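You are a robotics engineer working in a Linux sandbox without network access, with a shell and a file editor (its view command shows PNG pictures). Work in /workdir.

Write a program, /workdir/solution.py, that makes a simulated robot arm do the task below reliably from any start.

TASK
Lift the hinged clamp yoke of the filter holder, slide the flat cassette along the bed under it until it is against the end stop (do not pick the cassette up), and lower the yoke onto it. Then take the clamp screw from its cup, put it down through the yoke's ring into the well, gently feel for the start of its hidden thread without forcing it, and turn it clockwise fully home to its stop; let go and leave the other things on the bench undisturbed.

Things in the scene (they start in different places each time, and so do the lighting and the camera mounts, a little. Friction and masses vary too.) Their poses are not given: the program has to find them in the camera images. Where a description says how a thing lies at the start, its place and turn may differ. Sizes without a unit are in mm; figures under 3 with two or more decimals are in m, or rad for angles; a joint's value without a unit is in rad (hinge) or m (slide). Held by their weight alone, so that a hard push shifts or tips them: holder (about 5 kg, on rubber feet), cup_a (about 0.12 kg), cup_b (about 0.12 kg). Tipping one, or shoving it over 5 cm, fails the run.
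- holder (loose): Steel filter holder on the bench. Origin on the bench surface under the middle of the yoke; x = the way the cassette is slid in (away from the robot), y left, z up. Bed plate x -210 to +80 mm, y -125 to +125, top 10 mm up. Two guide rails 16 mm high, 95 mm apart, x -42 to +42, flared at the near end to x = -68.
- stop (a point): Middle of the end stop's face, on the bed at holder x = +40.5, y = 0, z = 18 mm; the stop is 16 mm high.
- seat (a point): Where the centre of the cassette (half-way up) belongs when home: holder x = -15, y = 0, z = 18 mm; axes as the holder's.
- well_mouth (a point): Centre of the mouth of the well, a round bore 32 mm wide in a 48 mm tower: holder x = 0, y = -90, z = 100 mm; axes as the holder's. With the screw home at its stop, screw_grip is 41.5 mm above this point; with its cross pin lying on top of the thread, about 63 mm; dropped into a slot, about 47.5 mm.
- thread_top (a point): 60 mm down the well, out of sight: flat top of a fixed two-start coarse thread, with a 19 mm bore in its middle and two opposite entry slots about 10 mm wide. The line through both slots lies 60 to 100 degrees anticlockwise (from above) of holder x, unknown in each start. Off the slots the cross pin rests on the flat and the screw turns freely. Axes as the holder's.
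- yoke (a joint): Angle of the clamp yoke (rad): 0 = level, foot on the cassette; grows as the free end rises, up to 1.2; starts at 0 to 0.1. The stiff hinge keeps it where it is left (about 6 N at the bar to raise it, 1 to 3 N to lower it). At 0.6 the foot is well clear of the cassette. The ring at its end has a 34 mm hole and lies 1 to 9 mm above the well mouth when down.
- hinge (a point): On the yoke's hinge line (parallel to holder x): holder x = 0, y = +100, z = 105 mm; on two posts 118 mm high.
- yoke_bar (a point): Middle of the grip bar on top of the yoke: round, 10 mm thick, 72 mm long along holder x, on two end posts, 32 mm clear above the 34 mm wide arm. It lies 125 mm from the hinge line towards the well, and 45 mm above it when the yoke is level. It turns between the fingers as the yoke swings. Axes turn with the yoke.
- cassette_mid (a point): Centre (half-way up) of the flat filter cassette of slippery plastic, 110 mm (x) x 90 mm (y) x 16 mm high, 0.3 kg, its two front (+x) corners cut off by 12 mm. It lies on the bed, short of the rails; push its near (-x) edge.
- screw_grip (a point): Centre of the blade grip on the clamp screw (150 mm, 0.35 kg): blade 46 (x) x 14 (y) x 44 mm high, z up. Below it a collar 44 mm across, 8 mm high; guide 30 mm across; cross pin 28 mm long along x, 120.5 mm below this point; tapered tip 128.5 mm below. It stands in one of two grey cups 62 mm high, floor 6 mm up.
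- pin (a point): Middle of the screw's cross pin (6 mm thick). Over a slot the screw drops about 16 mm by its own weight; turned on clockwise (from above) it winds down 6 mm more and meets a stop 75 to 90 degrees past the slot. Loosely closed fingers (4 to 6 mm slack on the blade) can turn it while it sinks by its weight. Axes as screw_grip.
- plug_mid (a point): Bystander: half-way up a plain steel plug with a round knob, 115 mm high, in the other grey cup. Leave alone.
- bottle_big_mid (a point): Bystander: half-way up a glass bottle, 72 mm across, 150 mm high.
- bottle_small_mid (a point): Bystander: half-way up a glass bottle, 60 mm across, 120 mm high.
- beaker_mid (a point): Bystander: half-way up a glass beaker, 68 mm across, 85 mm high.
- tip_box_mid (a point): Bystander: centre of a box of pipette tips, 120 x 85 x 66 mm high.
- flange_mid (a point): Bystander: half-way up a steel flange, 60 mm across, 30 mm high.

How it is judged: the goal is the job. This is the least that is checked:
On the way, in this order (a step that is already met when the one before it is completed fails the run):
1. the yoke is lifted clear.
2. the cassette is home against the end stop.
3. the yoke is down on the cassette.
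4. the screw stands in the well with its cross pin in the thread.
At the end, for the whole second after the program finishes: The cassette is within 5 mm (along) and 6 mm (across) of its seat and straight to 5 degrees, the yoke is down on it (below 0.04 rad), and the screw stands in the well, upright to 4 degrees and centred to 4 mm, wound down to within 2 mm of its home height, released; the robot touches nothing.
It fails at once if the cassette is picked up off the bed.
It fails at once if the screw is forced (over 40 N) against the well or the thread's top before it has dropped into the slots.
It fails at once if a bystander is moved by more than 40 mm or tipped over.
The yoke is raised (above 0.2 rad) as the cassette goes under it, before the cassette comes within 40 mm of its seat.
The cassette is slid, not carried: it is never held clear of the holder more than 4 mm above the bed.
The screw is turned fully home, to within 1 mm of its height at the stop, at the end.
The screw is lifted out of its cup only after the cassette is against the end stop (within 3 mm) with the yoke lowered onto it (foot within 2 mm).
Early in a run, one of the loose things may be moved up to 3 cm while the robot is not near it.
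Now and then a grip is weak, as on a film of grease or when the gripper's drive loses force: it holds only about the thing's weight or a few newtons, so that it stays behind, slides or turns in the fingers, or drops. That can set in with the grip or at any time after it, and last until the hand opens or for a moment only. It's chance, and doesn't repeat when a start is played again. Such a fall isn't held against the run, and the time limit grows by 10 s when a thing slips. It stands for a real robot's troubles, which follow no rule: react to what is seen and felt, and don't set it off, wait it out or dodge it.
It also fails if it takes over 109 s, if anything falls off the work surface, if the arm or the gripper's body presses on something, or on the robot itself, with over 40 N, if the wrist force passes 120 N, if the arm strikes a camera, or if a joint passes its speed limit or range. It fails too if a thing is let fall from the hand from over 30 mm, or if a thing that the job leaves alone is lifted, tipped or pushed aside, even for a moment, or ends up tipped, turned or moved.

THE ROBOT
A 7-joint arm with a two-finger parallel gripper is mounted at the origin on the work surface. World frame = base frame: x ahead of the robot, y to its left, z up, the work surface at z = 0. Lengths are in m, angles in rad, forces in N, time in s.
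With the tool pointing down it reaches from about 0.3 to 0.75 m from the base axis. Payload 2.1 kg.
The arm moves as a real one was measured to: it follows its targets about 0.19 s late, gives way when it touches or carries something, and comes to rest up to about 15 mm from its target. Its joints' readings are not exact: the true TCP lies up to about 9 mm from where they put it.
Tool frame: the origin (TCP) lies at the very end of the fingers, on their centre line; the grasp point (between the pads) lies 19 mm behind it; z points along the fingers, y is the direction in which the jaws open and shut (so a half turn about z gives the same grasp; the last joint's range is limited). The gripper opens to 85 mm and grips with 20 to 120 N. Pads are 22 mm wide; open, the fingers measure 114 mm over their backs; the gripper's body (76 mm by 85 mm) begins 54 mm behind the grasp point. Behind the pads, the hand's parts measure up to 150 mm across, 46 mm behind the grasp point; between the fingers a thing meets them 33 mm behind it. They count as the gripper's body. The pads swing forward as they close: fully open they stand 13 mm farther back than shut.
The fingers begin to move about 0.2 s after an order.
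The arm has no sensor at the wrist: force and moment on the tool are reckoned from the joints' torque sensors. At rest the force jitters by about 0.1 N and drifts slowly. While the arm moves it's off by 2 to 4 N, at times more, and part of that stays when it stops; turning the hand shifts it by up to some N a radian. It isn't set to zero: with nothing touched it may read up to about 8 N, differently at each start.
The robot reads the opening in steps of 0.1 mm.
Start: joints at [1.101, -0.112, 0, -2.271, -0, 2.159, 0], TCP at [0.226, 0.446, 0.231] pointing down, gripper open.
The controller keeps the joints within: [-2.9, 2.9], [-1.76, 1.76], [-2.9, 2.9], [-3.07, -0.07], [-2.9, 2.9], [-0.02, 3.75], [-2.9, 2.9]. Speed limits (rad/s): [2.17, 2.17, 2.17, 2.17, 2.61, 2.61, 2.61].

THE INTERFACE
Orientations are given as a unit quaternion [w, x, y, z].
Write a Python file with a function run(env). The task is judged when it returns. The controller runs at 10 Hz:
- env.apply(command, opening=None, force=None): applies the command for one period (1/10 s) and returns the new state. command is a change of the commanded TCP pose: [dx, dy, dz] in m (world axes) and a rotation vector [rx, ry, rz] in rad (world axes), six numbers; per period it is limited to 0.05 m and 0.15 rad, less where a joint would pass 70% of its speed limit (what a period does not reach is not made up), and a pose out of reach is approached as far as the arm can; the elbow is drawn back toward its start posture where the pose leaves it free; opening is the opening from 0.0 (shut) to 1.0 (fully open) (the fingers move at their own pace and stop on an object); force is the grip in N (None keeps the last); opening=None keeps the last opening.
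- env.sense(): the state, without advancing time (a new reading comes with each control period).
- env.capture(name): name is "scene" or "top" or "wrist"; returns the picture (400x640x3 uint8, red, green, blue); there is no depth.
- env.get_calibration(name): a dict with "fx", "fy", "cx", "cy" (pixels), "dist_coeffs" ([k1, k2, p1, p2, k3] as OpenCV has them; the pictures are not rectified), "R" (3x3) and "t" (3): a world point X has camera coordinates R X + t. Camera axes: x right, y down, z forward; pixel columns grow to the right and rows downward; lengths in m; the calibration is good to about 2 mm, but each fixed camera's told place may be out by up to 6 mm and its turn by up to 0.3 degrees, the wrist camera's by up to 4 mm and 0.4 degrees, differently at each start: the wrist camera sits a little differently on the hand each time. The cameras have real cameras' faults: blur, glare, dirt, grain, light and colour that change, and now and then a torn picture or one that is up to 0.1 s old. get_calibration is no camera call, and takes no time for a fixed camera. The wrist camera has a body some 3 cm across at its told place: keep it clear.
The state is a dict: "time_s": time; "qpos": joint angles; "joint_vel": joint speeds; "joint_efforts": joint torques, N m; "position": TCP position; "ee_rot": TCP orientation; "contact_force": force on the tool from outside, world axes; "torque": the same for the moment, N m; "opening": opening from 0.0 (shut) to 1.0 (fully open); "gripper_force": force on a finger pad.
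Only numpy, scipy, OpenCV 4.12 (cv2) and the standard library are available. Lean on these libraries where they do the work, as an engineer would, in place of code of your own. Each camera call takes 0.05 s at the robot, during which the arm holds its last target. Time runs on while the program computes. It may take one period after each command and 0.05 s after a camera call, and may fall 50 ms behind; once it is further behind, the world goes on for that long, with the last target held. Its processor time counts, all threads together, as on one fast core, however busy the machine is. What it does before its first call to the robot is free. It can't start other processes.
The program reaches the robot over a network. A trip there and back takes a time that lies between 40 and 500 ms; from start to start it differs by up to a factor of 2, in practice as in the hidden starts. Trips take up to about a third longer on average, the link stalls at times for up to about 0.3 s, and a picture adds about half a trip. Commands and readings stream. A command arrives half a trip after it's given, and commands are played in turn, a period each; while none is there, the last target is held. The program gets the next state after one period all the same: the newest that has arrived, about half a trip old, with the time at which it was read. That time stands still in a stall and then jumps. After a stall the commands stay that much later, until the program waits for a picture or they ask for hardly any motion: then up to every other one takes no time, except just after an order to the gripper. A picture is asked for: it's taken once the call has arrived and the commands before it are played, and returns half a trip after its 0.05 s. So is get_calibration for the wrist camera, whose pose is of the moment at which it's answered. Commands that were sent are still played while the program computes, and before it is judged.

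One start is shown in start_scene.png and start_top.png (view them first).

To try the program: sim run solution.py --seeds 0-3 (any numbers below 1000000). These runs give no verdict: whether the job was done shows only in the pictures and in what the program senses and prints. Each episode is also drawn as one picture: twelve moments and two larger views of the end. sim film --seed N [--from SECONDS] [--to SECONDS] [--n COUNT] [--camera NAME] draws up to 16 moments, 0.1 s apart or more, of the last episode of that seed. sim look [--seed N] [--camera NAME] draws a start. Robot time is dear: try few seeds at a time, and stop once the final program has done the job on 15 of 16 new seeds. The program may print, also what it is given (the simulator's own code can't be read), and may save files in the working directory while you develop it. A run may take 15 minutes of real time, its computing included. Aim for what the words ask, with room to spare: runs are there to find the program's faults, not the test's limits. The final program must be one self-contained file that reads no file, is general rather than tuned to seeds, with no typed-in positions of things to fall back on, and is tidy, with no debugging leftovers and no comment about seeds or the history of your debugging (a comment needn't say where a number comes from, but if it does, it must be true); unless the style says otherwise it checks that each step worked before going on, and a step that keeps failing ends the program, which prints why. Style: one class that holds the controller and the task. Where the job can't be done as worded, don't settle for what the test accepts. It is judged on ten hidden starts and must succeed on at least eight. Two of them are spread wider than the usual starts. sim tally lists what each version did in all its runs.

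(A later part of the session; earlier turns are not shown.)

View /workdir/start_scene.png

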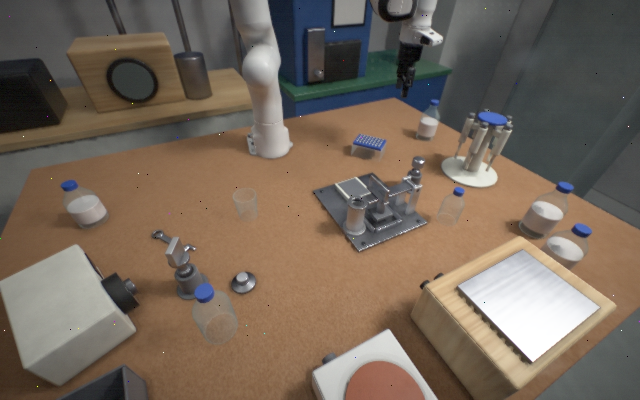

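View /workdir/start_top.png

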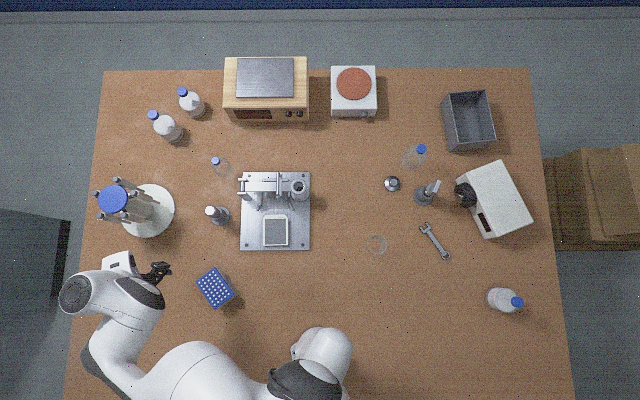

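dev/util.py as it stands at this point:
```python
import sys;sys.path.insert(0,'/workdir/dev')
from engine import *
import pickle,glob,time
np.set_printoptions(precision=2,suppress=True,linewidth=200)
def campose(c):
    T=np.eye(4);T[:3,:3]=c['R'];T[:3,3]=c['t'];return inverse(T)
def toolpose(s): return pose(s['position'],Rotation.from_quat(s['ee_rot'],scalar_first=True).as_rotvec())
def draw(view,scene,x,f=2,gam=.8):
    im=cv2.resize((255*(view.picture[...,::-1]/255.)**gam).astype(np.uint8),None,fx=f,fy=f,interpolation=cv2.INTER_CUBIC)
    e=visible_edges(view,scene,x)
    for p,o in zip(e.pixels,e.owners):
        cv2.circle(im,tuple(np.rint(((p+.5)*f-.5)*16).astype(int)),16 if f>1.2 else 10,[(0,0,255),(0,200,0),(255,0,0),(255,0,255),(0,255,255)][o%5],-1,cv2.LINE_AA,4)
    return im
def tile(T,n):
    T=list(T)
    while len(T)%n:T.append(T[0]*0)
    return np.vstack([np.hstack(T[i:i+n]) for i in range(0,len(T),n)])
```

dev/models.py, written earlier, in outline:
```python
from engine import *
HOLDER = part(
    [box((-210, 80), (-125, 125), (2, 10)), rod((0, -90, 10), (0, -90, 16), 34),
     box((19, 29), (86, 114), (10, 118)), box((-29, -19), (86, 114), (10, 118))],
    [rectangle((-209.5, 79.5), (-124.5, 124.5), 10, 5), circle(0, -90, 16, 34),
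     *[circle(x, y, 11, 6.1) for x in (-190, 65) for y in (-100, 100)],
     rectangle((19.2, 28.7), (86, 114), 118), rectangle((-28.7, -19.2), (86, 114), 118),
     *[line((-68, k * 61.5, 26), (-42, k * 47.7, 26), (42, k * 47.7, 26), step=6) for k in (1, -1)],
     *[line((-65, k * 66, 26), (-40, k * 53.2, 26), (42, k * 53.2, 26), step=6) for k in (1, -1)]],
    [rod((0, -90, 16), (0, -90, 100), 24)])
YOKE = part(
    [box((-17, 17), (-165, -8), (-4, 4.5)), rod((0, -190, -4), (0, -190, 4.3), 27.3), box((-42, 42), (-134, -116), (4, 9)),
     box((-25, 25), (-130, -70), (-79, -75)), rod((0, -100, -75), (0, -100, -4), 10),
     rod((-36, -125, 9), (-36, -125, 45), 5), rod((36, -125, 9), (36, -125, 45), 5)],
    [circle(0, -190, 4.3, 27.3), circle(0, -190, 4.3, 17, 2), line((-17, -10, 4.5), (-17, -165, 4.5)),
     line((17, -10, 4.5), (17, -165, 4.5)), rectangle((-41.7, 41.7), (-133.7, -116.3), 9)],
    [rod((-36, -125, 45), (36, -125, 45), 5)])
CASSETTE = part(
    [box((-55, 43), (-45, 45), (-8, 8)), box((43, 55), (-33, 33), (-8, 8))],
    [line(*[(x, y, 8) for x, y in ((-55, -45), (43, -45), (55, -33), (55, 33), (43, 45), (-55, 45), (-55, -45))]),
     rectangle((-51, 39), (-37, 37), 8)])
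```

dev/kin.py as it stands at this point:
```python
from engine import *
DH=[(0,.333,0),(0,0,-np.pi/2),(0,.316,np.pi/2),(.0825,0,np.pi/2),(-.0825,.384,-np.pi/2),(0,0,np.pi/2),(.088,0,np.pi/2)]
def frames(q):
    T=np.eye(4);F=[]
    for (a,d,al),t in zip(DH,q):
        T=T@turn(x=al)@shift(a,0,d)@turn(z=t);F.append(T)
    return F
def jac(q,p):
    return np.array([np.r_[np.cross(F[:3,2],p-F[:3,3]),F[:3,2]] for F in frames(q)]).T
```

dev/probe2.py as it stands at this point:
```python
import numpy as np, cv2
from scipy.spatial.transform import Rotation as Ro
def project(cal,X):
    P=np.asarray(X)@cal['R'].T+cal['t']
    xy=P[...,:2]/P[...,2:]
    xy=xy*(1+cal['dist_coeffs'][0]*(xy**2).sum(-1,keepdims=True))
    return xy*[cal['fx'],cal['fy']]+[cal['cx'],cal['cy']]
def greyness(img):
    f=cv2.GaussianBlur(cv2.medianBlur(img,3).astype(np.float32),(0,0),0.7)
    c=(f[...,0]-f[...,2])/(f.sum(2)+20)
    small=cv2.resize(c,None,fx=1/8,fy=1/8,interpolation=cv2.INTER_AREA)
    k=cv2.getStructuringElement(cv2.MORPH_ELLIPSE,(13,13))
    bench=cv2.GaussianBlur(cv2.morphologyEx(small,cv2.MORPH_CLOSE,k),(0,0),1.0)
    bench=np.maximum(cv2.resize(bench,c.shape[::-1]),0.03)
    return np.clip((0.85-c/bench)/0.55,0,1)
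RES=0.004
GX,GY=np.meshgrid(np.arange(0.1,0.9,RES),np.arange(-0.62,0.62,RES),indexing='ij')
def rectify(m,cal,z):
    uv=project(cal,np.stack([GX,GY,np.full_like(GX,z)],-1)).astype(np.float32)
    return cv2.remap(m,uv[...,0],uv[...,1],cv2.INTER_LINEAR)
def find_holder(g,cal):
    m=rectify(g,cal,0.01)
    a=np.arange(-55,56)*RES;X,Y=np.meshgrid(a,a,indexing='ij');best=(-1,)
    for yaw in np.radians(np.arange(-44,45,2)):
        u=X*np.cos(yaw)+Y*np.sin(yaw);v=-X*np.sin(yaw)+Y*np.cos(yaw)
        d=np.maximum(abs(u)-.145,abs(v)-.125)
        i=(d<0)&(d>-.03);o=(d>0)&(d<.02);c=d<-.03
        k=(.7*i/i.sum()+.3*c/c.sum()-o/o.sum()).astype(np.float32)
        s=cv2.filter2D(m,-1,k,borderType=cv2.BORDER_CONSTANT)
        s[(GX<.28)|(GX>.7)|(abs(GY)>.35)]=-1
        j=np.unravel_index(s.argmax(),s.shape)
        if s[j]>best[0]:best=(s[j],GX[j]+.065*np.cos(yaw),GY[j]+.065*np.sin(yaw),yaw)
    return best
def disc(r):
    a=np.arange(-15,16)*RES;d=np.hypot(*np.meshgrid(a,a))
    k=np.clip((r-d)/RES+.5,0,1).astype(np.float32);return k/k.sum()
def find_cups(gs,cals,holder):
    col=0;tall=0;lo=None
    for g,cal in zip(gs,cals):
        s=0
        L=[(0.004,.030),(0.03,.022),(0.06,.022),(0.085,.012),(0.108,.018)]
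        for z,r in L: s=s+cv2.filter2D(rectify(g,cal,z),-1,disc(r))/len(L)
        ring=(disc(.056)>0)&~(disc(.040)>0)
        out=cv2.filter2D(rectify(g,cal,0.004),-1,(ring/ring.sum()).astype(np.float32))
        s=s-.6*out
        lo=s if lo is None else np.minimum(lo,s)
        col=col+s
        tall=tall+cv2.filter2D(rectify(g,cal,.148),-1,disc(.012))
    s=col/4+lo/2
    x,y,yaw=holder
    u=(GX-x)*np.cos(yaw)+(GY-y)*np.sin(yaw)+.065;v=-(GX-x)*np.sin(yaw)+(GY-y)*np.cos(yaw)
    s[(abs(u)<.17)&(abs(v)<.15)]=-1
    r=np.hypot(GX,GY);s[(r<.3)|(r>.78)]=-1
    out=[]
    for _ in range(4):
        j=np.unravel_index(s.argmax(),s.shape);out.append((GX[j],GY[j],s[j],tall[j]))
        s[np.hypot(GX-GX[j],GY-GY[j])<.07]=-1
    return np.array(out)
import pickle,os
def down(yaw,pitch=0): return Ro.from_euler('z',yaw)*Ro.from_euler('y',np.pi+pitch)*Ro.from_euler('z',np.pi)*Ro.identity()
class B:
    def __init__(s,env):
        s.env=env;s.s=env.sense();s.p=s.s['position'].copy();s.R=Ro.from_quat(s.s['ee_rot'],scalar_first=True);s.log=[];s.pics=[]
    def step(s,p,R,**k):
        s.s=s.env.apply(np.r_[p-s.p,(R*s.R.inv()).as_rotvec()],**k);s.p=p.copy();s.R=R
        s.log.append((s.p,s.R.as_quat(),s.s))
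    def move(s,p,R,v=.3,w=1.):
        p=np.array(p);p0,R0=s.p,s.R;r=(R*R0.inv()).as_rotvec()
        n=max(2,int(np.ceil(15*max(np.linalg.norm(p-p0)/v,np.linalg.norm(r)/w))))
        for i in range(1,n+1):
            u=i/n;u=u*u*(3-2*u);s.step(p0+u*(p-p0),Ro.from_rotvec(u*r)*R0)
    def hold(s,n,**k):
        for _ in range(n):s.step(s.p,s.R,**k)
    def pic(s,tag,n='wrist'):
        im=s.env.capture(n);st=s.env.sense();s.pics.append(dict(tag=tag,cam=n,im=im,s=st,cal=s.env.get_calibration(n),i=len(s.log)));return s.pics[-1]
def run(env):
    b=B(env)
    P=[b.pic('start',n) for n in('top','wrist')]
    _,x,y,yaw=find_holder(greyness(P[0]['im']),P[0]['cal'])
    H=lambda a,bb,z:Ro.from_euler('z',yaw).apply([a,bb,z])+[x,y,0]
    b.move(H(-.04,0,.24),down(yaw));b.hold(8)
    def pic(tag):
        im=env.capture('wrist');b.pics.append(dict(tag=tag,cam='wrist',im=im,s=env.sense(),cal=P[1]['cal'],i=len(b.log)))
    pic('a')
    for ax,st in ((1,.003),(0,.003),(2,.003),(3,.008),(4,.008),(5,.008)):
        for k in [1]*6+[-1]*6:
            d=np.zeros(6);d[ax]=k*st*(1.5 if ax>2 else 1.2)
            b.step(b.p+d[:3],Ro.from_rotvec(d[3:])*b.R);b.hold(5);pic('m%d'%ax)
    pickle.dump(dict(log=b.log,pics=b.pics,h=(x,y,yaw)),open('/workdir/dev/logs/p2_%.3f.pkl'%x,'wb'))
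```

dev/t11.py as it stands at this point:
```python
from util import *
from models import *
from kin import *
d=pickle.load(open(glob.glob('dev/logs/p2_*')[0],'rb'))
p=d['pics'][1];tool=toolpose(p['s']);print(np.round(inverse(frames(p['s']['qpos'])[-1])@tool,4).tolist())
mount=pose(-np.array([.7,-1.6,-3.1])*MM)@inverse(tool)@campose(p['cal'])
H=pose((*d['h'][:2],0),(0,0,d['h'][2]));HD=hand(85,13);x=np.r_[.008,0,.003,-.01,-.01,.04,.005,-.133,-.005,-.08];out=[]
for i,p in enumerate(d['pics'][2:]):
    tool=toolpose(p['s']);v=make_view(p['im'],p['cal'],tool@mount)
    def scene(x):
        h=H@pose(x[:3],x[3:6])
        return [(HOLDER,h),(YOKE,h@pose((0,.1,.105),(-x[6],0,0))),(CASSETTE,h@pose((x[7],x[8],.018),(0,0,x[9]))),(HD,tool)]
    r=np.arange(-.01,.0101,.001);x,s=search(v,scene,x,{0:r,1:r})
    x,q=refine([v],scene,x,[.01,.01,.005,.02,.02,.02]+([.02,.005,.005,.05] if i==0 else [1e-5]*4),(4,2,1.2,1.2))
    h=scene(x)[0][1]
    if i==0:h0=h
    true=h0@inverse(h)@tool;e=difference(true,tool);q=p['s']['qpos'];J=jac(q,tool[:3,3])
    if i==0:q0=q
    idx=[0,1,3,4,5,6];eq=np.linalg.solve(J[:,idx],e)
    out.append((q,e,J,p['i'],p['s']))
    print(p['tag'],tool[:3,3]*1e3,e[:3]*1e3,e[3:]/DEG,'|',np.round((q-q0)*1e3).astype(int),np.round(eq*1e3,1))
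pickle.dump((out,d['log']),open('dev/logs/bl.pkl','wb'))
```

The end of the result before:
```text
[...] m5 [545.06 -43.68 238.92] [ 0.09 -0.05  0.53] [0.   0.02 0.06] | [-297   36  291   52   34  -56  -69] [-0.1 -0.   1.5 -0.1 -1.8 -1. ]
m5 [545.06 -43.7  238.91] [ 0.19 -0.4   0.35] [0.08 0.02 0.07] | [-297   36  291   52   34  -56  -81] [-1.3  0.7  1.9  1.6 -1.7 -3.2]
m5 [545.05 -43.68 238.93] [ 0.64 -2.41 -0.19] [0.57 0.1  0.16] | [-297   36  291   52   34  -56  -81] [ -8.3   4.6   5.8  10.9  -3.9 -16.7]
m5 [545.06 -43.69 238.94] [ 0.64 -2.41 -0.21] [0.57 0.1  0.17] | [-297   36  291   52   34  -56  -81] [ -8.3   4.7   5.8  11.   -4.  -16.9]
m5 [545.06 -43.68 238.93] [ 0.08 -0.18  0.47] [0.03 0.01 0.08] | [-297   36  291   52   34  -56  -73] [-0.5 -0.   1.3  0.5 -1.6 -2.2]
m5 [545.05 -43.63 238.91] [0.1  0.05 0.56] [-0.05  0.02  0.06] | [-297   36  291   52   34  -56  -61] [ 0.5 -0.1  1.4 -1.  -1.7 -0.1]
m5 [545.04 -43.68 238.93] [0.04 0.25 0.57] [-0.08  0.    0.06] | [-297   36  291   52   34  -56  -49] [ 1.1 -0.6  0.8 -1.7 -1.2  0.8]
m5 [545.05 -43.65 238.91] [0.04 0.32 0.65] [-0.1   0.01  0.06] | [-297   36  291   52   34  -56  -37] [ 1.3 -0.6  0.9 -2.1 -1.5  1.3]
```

```bash
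cd /workdir; cat > dev/t12.py <<'E'
from util import *
from models import *
from kin import *
for k,f in enumerate(sorted(glob.glob('dev/logs/p1_*'))):
    d=pickle.load(open(f,'rb'));Q=np.array([l[2]['qpos'] for l in d['log']])
    H=pose((*d['h'][:2],0),(0,0,d['h'][2]));HD=hand(85,13)
    x=np.r_[.008,0,.003,-.01,-.01,[.01,.04][k],*[[.08,-.1298,.004,.085],[.005,-.133,-.005,-.08]][k]]
    for p in d['pics'][3:12]:
        i=p['i'];q=p['s']['qpos']
        st=np.zeros(7);z=Q[0].copy()
        for r in Q[:i]: z=np.clip(z,r-.01,r+.01)
        tool=toolpose(p['s']);off=[[3.1,-2.7,-2.8],[.7,-1.6,-3.1]][k]
        msg=''
        if p['tag'][0]=='h':
            v=make_view(p['im'],p['cal'],tool@pose(-np.array(off)*MM)@inverse(tool)@campose(p['cal']))
            def scene(x):
                h=H@pose(x[:3],x[3:6])
                return [(HOLDER,h),(YOKE,h@pose((0,.1,.105),(-x[6],0,0))),(CASSETTE,h@pose((x[7],x[8],.018),(0,0,x[9]))),(HD,tool)]
            r=np.arange(-.015,.0151,.001);y,s=search(v,scene,x,{0:r,1:r})
            y,qq=refine([v],scene,y,[.01,.01,.005,.02,.02,.02]+[1e-5]*4,(4,3,2,1.2,1.2));msg=(y[:3]*1e3,y[3:6]/DEG,qq)
        print(p['tag'],q,np.round((q-z)*100,1),msg,p['s']['joint_efforts'])
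E
python3 dev/t12.py; python3 -c "
import pickle,numpy as np
np.set_printoptions(precision=3,suppress=True)
o,l=pickle.load(open('dev/logs/bl.pkl','rb'))
for i in range(0,130,6):print(i,l[i][2]['qpos'])"
```

```text
h0 [ 0.21 -0.32 -0.23 -2.29 -0.09  1.98  0.2 ] [-3.9  1.2  3.7  1.   1.8 -1.   1. ] (array([  8.17, -10.16,   4.49]), array([-1.1 , -1.37,  0.57]), array([0.77, 0.77, 0.82, 0.  ])) [  1.15 -20.68   3.82  23.68   2.4    1.55  -0.46]
h1 [ 0.06  0.01 -0.17 -2.17 -0.02  2.17  0.08] [-2.7  1.   2.7  1.   1.   1.  -1. ] (array([ 5.62, -9.17,  2.08]), array([-1.15, -1.32,  0.95]), array([0.78, 0.67, 0.73, 0.  ])) [  0.3  -32.     1.38  22.97   1.78   1.78  -0.55]
h2 [-0.15  0.02 -0.08 -2.07 -0.02  2.11 -1.61] [-1.8  1.   1.8  1.   1.  -1.  -1. ] (array([  6.75, -11.74,   1.41]), array([-0.99, -1.59,  0.77]), array([0.77, 0.68, 0.43, 0.  ])) [ -2.29 -32.04  -1.19  25.41   0.77   2.02  -0.48]
h3 [-0.13 -0.24  0.09 -2.58  0.02  2.32  0.1 ] [ 1.4 -1.  -0.8 -1.   1.   1.   1.1] (array([ 5.3 , -2.92,  4.59]), array([-0.43, -1.16,  1.13]), array([0.89, 0.  , 0.81, 0.  ])) [  2.97 -21.7    0.46  18.14   1.4    1.52  -0.02]
h4 [-0.11 -0.53  0.09 -2.76 -0.    2.56  0.14] [ 1.3 -1.  -1.2 -1.  -1.4  1.   1.3] (array([ 6.22, -4.45,  5.76]), array([-1.01, -1.36,  0.91]), array([0.7 , 0.77, 0.69, 0.  ])) [  2.44 -12.9   -0.97  19.56  -0.16   2.37   0.07]
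s0 [-0.46  0.07 -0.24 -1.95  0.01  2.05 -0.7 ] [-3.9  1.   4.   1.   1.  -1.  -1. ]  [ -2.19 -32.97  -1.68  22.87   0.54   0.14  -0.51]
s1 [-0.55  0.18 -0.14 -2.    0.02  2.16 -0.7 ] [-2.1  0.9  2.2 -1.   1.   1.  -1. ]  [ -2.55 -37.62  -1.97  21.59   0.4    1.64  -0.46]
s2 [-0.69  0.22  0.   -1.89  0.01  2.13 -1.98] [-1.   1.   1.   1.   0.6 -1.  -1. ]  [ -1.97 -38.88  -0.91  26.13  -0.78   2.37  -0.47]
s3 [-0.82 -0.14 -0.07 -2.47  0.69  2.53 -1.45] [-1.  -1.  -1.2 -1.   1.   1.   1. ]  [ -1.51 -25.03  -2.37  18.57   0.2    2.35   0.08]
h0 [ 0.19 -0.24 -0.26 -2.22 -0.08  1.99 -0.02] [-4.2  1.2  4.   1.   1.8 -1.  -1.6] (array([ 9.12, -3.5 ,  4.2 ]), array([-0.79, -0.84,  2.41]), array([0.82, 0.65, 0.94, 0.  ])) [ -0.58 -21.27   1.95  23.45   1.6    2.24  -0.34]
h1 [ 0.05  0.09 -0.17 -2.06  0.    2.14 -0.12] [-2.8  1.   2.9  1.   1.   1.  -1. ] (array([ 7.11, -2.23,  2.18]), array([-1.32, -0.8 ,  2.39]), array([0.82, 0.76, 0.89, 0.  ])) [  0.91 -33.05   1.62  22.79   1.49   2.53  -0.4 ]
h2 [-0.19  0.14 -0.04 -1.92  0.    2.08 -1.78] [-1.4  1.   1.4  1.   1.  -1.  -1. ] (array([ 7.27, -4.93,  0.48]), array([-1.39, -0.83,  2.38]), array([0.81, 0.72, 0.93, 0.  ])) [ -1.4  -34.39  -0.23  23.95   0.56   1.63  -0.3 ]
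h3 [-0.16 -0.16  0.05 -2.5   0.    2.32 -0.12] [ 1.3 -1.   0.9 -1.   1.   1.   1.1] (array([7.29, 2.37, 4.87]), array([-0.6 , -1.24,  2.62]), array([0.83, 0.  , 0.93, 0.  ])) [  1.88 -23.92  -0.03  19.39   1.15   2.82   0.32]
h4 [-0.12 -0.43  0.01 -2.69  0.05  2.58 -0.14] [ 1.2 -1.  -1.2 -1.   1.   1.  -0.6] (array([7.74, 1.65, 5.81]), array([-1.04, -0.98,  2.57]), array([0.75, 0.76, 0.91, 0.  ])) [  1.03 -15.33  -1.05  20.52   1.25   3.4   -0.25]
s0 [ 0.25  0.05  0.23 -1.99  0.    2.05  0.48] [ 3.4  1.  -3.4  1.  -1.  -1.   1. ]  [  1.3  -30.1    0.26  23.01   0.12   1.3    0.27]
s1 [ 0.34  0.16  0.14 -2.03 -0.01  2.17  0.48] [ 2.4  0.9 -2.4 -1.  -1.   1.   1. ]  [  1.86 -34.33   1.19  21.45   0.36   2.66   0.25]
s2 [ 0.35  0.16  0.09 -1.98 -0.01  2.16 -0.84] [ 0.8  0.8 -1.8  1.  -1.  -0.1 -1. ]  [  0.22 -35.85  -0.65  22.67   0.3    1.25  -0.36]
s3 [ 0.28 -0.25  0.33 -2.62 -0.52  2.73  1.06] [-0.9 -1.   0.3 -1.  -1.7  1.   1.3]  [  1.3  -18.54  -2.46  18.99   0.15   3.12   0.33]
0 [ 1.101 -0.112 -0.    -2.27   0.     2.159 -0.   ]
6 [ 1.079 -0.12  -0.022 -2.282  0.     2.159  0.   ]
12 [ 0.951 -0.235 -0.119 -2.399 -0.022  2.159  0.   ]
18 [ 0.717 -0.302 -0.257 -2.452 -0.082  2.159 -0.001]
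24 [ 0.492 -0.222 -0.367 -2.351 -0.09   2.159 -0.034]
30 [ 0.331 -0.044 -0.39  -2.17  -0.034  2.154 -0.06 ]
36 [ 0.253 -0.006 -0.331 -2.131 -0.021  2.145 -0.064]
42 [ 0.188 -0.006 -0.262 -2.131 -0.02   2.145 -0.064]
48 [ 0.141 -0.006 -0.209 -2.131 -0.02   2.145 -0.064]
54 [ 0.104 -0.006 -0.164 -2.131 -0.019  2.145 -0.064]
60 [ 0.077 -0.006 -0.133 -2.131 -0.018  2.145 -0.063]
66 [ 0.056 -0.006 -0.105 -2.131 -0.017  2.144 -0.057]
72 [ 0.041 -0.006 -0.084 -2.131 -0.017  2.144 -0.051]
78 [ 0.025 -0.006 -0.072 -2.131 -0.017  2.144 -0.05 ]
84 [ 0.01  -0.006 -0.063 -2.131 -0.017  2.144 -0.05 ]
90 [-0.004 -0.006 -0.056 -2.131 -0.017  2.144 -0.05 ]
96 [-0.016 -0.006 -0.049 -2.131 -0.017  2.144 -0.05 ]
102 [-0.027 -0.006 -0.044 -2.131 -0.017  2.144 -0.053]
108 [-0.037 -0.006 -0.041 -2.131 -0.017  2.144 -0.059]
114 [-0.043  0.001 -0.036 -2.122 -0.017  2.144 -0.061]
120 [-0.047  0.011 -0.031 -2.109 -0.017  2.141 -0.061]
126 [-0.051  0.021 -0.027 -2.097 -0.017  2.139 -0.061]
```

```bash
cd /workdir; sed -i 's/b.hold(8)$/b.move(H(-.04,-.08,.24),down(yaw));b.hold(30);b.move(H(-.04,-.03,.24),down(yaw),v=.1);b.hold(20)/' dev/probe2.py; python3 - <<'E'
s=open('/workdir/dev/probe2.py').read()
a=s.index('    for ax,st in');b=s.index('    pickle.dump')
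s=s[:a]+'''    for ax,steps in ((1,[.003]*2+[-.003]*6+[-.012]*2+[.003]*6+[.015]*4+[-.015]*3),(0,[.02]*2+[-.02]*4+[.02]*2),(2,[.03]*2+[-.03]*3+[.03]),(5,[.15]*3+[-.15]*3)):
        for st in steps:
            d=np.zeros(6);d[ax]=st
            b.move(b.p+d[:3],Ro.from_rotvec(d[3:])*b.R,v=.1);b.hold(5);pic('m%d'%ax)
'''+s[b:].replace('p2_','p3_')
open('/workdir/dev/probe2.py','w').write(s)
E
sim run dev/probe2.py --seeds 3; sed -i "s/p2_\*/p3_*/; s/np.round(eq\*1e3,1))/np.round(eq*1e3,1),qq)/; s/x,q=refine(\[v\],scene,x,\[.01,.01,.005,.02,.02,.02\]/x,qq=refine([v],scene,x,[.01,.01,.005,.004,.004,.02]/; s/-.01,-.01,.04,.005/-.021,-.014,.04,.005/; s/x,s=search(v,scene,x,{0:r,1:r})/x[3:5]=-.021,-.014;x,s=search(v,scene,x,{0:r,1:r})/" dev/t11.py; python3 dev/t11.py
```

```text
seed 3: ran (59.23 s, 0.14 s of it while the program computed)
  peaks (forces smoothed over 0.04 s; joint_speed as a share of its limit): {'wrist_N': 1.97, 'joint_speed': 0.2}
seed 3 drawn, picture: /workdir/pics/film_16_3.png
1 run
[[1.0, 0.0, 0.0, -0.0], [-0.0, 1.0, -0.0, -0.0], [-0.0, 0.0, 1.0, 0.2804], [0.0, 0.0, 0.0, 1.0]]
a [550.05 -76.83 238.35] [0. 0. 0.] [-0.  0.  0.] | [0 0 0 0 0 0 0] [ 0. -0. -0. -0. -0.  0.] [0.83 0.73 0.9  0.  ]
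m1 [550.4  -73.85 238.33] [-0.05  0.15 -0.03] [-0.01  0.    0.01] | [-3  0  8  0  0  0  6] [ 0.3 -0.1 -0.2 -0.3  0.   0.3] [0.82 0.78 0.89 0.  ]
m1 [550.76 -70.8  238.32] [-0.13 -0.03 -0.14] [-0.01  0.01 -0.  ] | [-4  0 15  0  0  0 11] [-0.  -0.1 -0.4 -0.2  0.1  0.2] [0.82 0.79 0.9  0.  ]
m1 [550.37 -73.51 238.3 ] [-0.06 -0.13 -0.02] [-0.01  0.   -0.01] | [-9  0 15  0  0  0 11] [-0.2 -0.1 -0.2 -0.1  0.1 -0. ] [0.81 0.78 0.9  0.  ]
m1 [550.01 -76.22 238.3 ] [-0.02 -0.03  0.05] [-0.02  0.   -0.01] | [-15   0  16   0   0   0  11] [ 0.1 -0.1  0.  -0.3 -0.1  0.5] [0.83 0.75 0.9  0.  ]
m1 [549.67 -78.89 238.34] [ 0.05 -0.1  -0.03] [ 0.01  0.01 -0.02] | [-20   0  16   0   0   0  11] [-0.2  0.4  0.4  0.1 -0.2  0. ] [0.83 0.72 0.9  0.  ]
m1 [549.27 -81.59 238.33] [ 0.19 -0.17 -0.05] [ 0.04  0.01 -0.01] | [-25   0  17   0   0   0  11] [-0.5  0.9  1.1  0.8 -0.5 -0.8] [0.82 0.75 0.9  0.  ]
m1 [548.85 -84.27 238.32] [ 0.29 -0.13 -0.01] [ 0.04  0.01 -0.01] | [-31   0  17   0   0   0  11] [-0.4  1.1  1.3  0.8 -0.5 -0.6] [0.85 0.73 0.9  0.  ]
m1 [548.43 -87.11 238.34] [ 0.31 -0.1   0.05] [ 0.04  0.   -0.02] | [-36   0  17   0   0   0   8] [-0.4  1.   1.4  0.9 -0.5 -0.5] [0.85 0.7  0.9  0.  ]
m1 [546.41 -99.06 238.36] [ 0.62 -0.02  0.21] [ 0.1  -0.01  0.  ] | [-58   0  17   0   0   0 -14] [-0.5  1.7  2.7  2.1 -1.2 -1.7] [0.84 0.76 0.9  0.  ]
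m1 [ 544.29 -110.02  238.35] [1.01 0.25 0.  ] [ 0.06 -0.04 -0.01] | [-77   0  16   0   0   0 -34] [ 0.3  2.4  2.9  1.4 -0.1 -0.3] [0.83 0.75 0.9  0.  ]
m1 [ 544.5  -108.94  238.34] [0.97 0.12 0.02] [ 0.08 -0.03 -0.01] | [-77   0  18   0   0   0 -34] [-0.   2.4  3.   1.7 -0.3 -0.8] [0.85 0.76 0.9  0.  ]
m1 [ 545.07 -106.17  238.35] [0.79 0.37 0.21] [ 0.02 -0.03 -0.03] | [-77   0  23   0   0   0 -35] [ 0.7  1.5  2.4  0.5 -0.5  1.1] [0.84 0.78 0.9  0.  ]
m1 [ 545.53 -103.56  238.32] [0.68 0.29 0.34] [ 0.03 -0.04 -0.03] | [-77   0  28   0   0   0 -35] [ 0.5  1.   2.1  0.7 -0.5  0.7] [0.83 0.77 0.9  0.  ]
m1 [ 545.99 -101.14  238.33] [0.66 0.2  0.3 ] [ 0.05 -0.02 -0.02] | [-77   0  33   0   0   0 -35] [ 0.2  1.3  2.4  1.1 -0.8 -0.1] [0.83 0.74 0.9  0.  ]
m1 [546.4  -98.84 238.3 ] [0.64 0.13 0.3 ] [ 0.06 -0.01 -0.01] | [-77   0  37   0   0   0 -34] [-0.   1.4  2.6  1.3 -1.1 -0.5] [0.83 0.76 0.9  0.  ]
m1 [546.84 -96.57 238.33] [0.55 0.02 0.21] [ 0.08 -0.01 -0.  ] | [-77   0  41   0   0   0 -34] [-0.4  1.5  2.4  1.7 -1.1 -1.2] [0.82 0.74 0.9  0.  ]
m1 [549.41 -80.66 238.33] [ 0.16 -0.12 -0.07] [0.03 0.01 0.  ] | [-63   0  56   0   0   0  -6] [-0.4  0.8  0.8  0.6 -0.3 -0.7] [0.83 0.73 0.9  0.  ]
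m1 [551.08 -65.6  237.97] [-0.23 -0.31 -0.29] [-0.01  0.03 -0.  ] | [-44   0  64  -1   0   0  21] [-0.5  0.1 -0.5 -0.2  0.1 -0.4] [0.8  0.78 0.9  0.  ]
m1 [551.85 -50.39 237.09] [-0.57 -0.38 -0.46] [-0.07  0.05  0.  ] | [-24   0  71  -3   0   0  48] [-0.2 -0.5 -1.7 -1.6  0.4  0.5] [0.79 0.7  0.9  0.  ]
m1 [551.8  -35.29 237.18] [-0.9  -0.42 -0.64] [-0.12  0.08  0.01] | [-2 -3 76 -6  0 -1 76] [ 0.  -0.9 -2.6 -2.6  0.4  1.1] [0.77 0.69 0.9  0.  ]
m1 [550.95 -47.09 237.21] [-0.61 -0.6  -0.6 ] [-0.04  0.08  0.01] | [-2 -3 55 -6  0  0 76] [-0.9 -0.1 -1.5 -1.   0.1 -0.5] [0.78 0.66 0.9  0.  ]
m1 [549.37 -62.69 237.18] [-0.25 -0.37 -0.34] [-0.01  0.03  0.01] | [-13  -3  38  -6   0   0  52] [-0.6  0.1 -0.6 -0.2  0.2 -0.6] [0.8  0.76 0.9  0.  ]
m1 [547.43 -77.7  237.15] [ 0.09 -0.03  0.03] [-0.01  0.   -0.  ] | [-29  -3  26  -6   0  -1  24] [ 0.1  0.3  0.4 -0.3 -0.2  0.2] [0.83 0.75 0.9  0.  ]
m0 [562.29 -78.98 238.93] [-0.13  0.2   0.07] [-0.02 -0.02 -0.  ] | [-29  32  28  41   0  -4  24] [ 0.4 -0.8 -1.  -0.4  0.6  0.7] [0.82 0.69 0.88 0.  ]
m0 [582.2  -79.33 239.02] [-0.03  0.45  0.41] [0.03 0.01 0.04] | [-29  90  32 116   0 -22  24] [ 0.6 -0.4  0.6  0.6 -1.3 -0.5] [0.8  0.7  0.79 0.  ]
m0 [571.05 -77.85 237.64] [0.04 0.46 0.54] [-0.03 -0.03  0.01] | [-29  66  32  84   0 -24  24] [ 1.  -1.  -0.1 -0.5 -0.4  1. ] [0.81 0.71 0.87 0.  ]
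m0 [548.37 -76.86 238.5 ] [0.15 0.09 0.25] [-0.03 -0.03  0.  ] | [-32   8  32  14   0 -24  24] [ 0.4 -0.2  0.3 -0.4  0.   0.5] [0.82 0.76 0.9  0.  ]
m0 [526.25 -76.37 239.04] [ 0.23 -0.32  0.07] [-0.    0.    0.01] | [-37 -50  32 -52   0 -24  21] [-0.5  0.8  1.1 -0.1 -0.4 -0.7] [0.82 0.8  0.92 0.  ]
m0 [504.76 -75.99 239.57] [ 0.09 -0.63 -0.25] [0.01 0.01 0.  ] | [ -43 -107   32 -118    0  -24   15] [-1.3  1.   0.5  0.1  0.3 -1.4] [0.86 0.83 0.92 0.  ]
m0 [515.9  -77.64 240.49] [ 0.05 -0.42 -0.42] [0.01 0.04 0.01] | [-43 -83  32 -89   0 -17  15] [-0.8  1.3  0.6 -0.  -0.1 -0.9] [0.84 0.79 0.92 0.  ]
m0 [537.85 -78.58 239.87] [-0.06 -0.17 -0.18] [0.03 0.03 0.03] | [-42 -25  36 -23   0 -17  15] [-0.5  0.5  0.3  0.4 -0.4 -1.1] [0.83 0.76 0.91 0.  ]
m2 [546.86 -79.95 266.24] [-0.28  0.86 -0.11] [ 0.01 -0.01  0.05] | [-42 -34  36  33   0 -66  15] [ 1.4 -1.3 -1.9  0.3  0.8  0.4] [0.84 0.73 0.9  0.  ]
m2 [546.72 -79.97 296.76] [-0.73  1.88 -0.14] [ 0.01 -0.03  0.11] | [ -42  -56   36   86    0 -141   15] [ 3.1 -3.3 -4.4  0.2  1.6  1.2] [0.85 0.74 0.9  0.  ]
m2 [540.18 -79.03 271.64] [-0.41  1.12 -0.07] [0.   0.   0.06] | [ -42  -35   36   52    0 -116   15] [ 1.9 -1.6 -2.1  0.   0.5  0.9] [0.85 0.74 0.91 0.  ]
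m2 [540.33 -78.96 241.28] [ 0.03 -0.02  0.01] [0.04 0.01 0.03] | [-43  -9  36   4   0 -42  15] [-0.3  0.3  0.5  0.7 -0.5 -1.2] [0.83 0.72 0.91 0.  ]
m2 [540.32 -78.86 211.34] [ 0.45 -1.15  0.14] [ 0.07  0.02 -0.  ] | [-42  23  36 -37   0  32  15] [-2.4  1.9  3.   1.4 -1.5 -3.2] [0.82 0.79 0.91 0.  ]
m2 [546.8  -79.83 236.56] [ 0.2  -0.24 -0.08] [0.03 0.01 0.01] | [-42  -7  36 -14   0   7  15] [-0.6  0.9  1.   0.6 -0.3 -1.1] [0.83 0.73 0.9  0.  ]
m5 [546.82 -79.47 236.51] [ 0.19 -0.14 -0.01] [ 0.05  0.03 -0.01] | [ -42   -7   37  -14    0    7 -127] [-0.5  1.1  1.5  0.9 -1.1 -0.8] [0.82 0.76 0.9  0.  ]
m5 [546.87 -79.36 236.56] [ 0.08  0.23 -0.15] [-0.01  0.04 -0.06] | [ -43   -7   37  -14    0    7 -277] [ 0.6  0.8  0.7 -0.4 -0.6  1.8] [0.83 0.74 0.91 0.  ]
m5 [546.87 -79.16 236.53] [ 0.04  0.23 -0.24] [-0.    0.04 -0.07] | [ -42   -7   37  -14    0    7 -427] [ 0.5  0.8  0.5 -0.2 -0.5  1.8] [0.84 0.73 0.91 0.  ]
m5 [546.87 -79.2  236.52] [ 0.02  0.23 -0.12] [-0.02  0.02  0.02] | [ -42   -7   37  -14    0    7 -305] [ 0.6  0.3  0.2 -0.6 -0.2  0.6] [0.83 0.77 0.91 0.  ]
m5 [546.9  -79.2  236.55] [ 0.13 -0.23 -0.12] [0.07 0.03 0.08] | [ -42   -7   37  -13    0    7 -156] [-0.8  1.1  1.3  1.4 -0.9 -3. ] [0.82 0.76 0.9  0.  ]
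m5 [546.89 -79.21 236.54] [ 0.22 -0.31 -0.11] [0.05 0.03 0.05] | [-43  -7  37 -14   0   7  -6] [-0.9  1.3  1.4  1.1 -0.7 -2.4] [0.82 0.76 0.9  0.  ]
```

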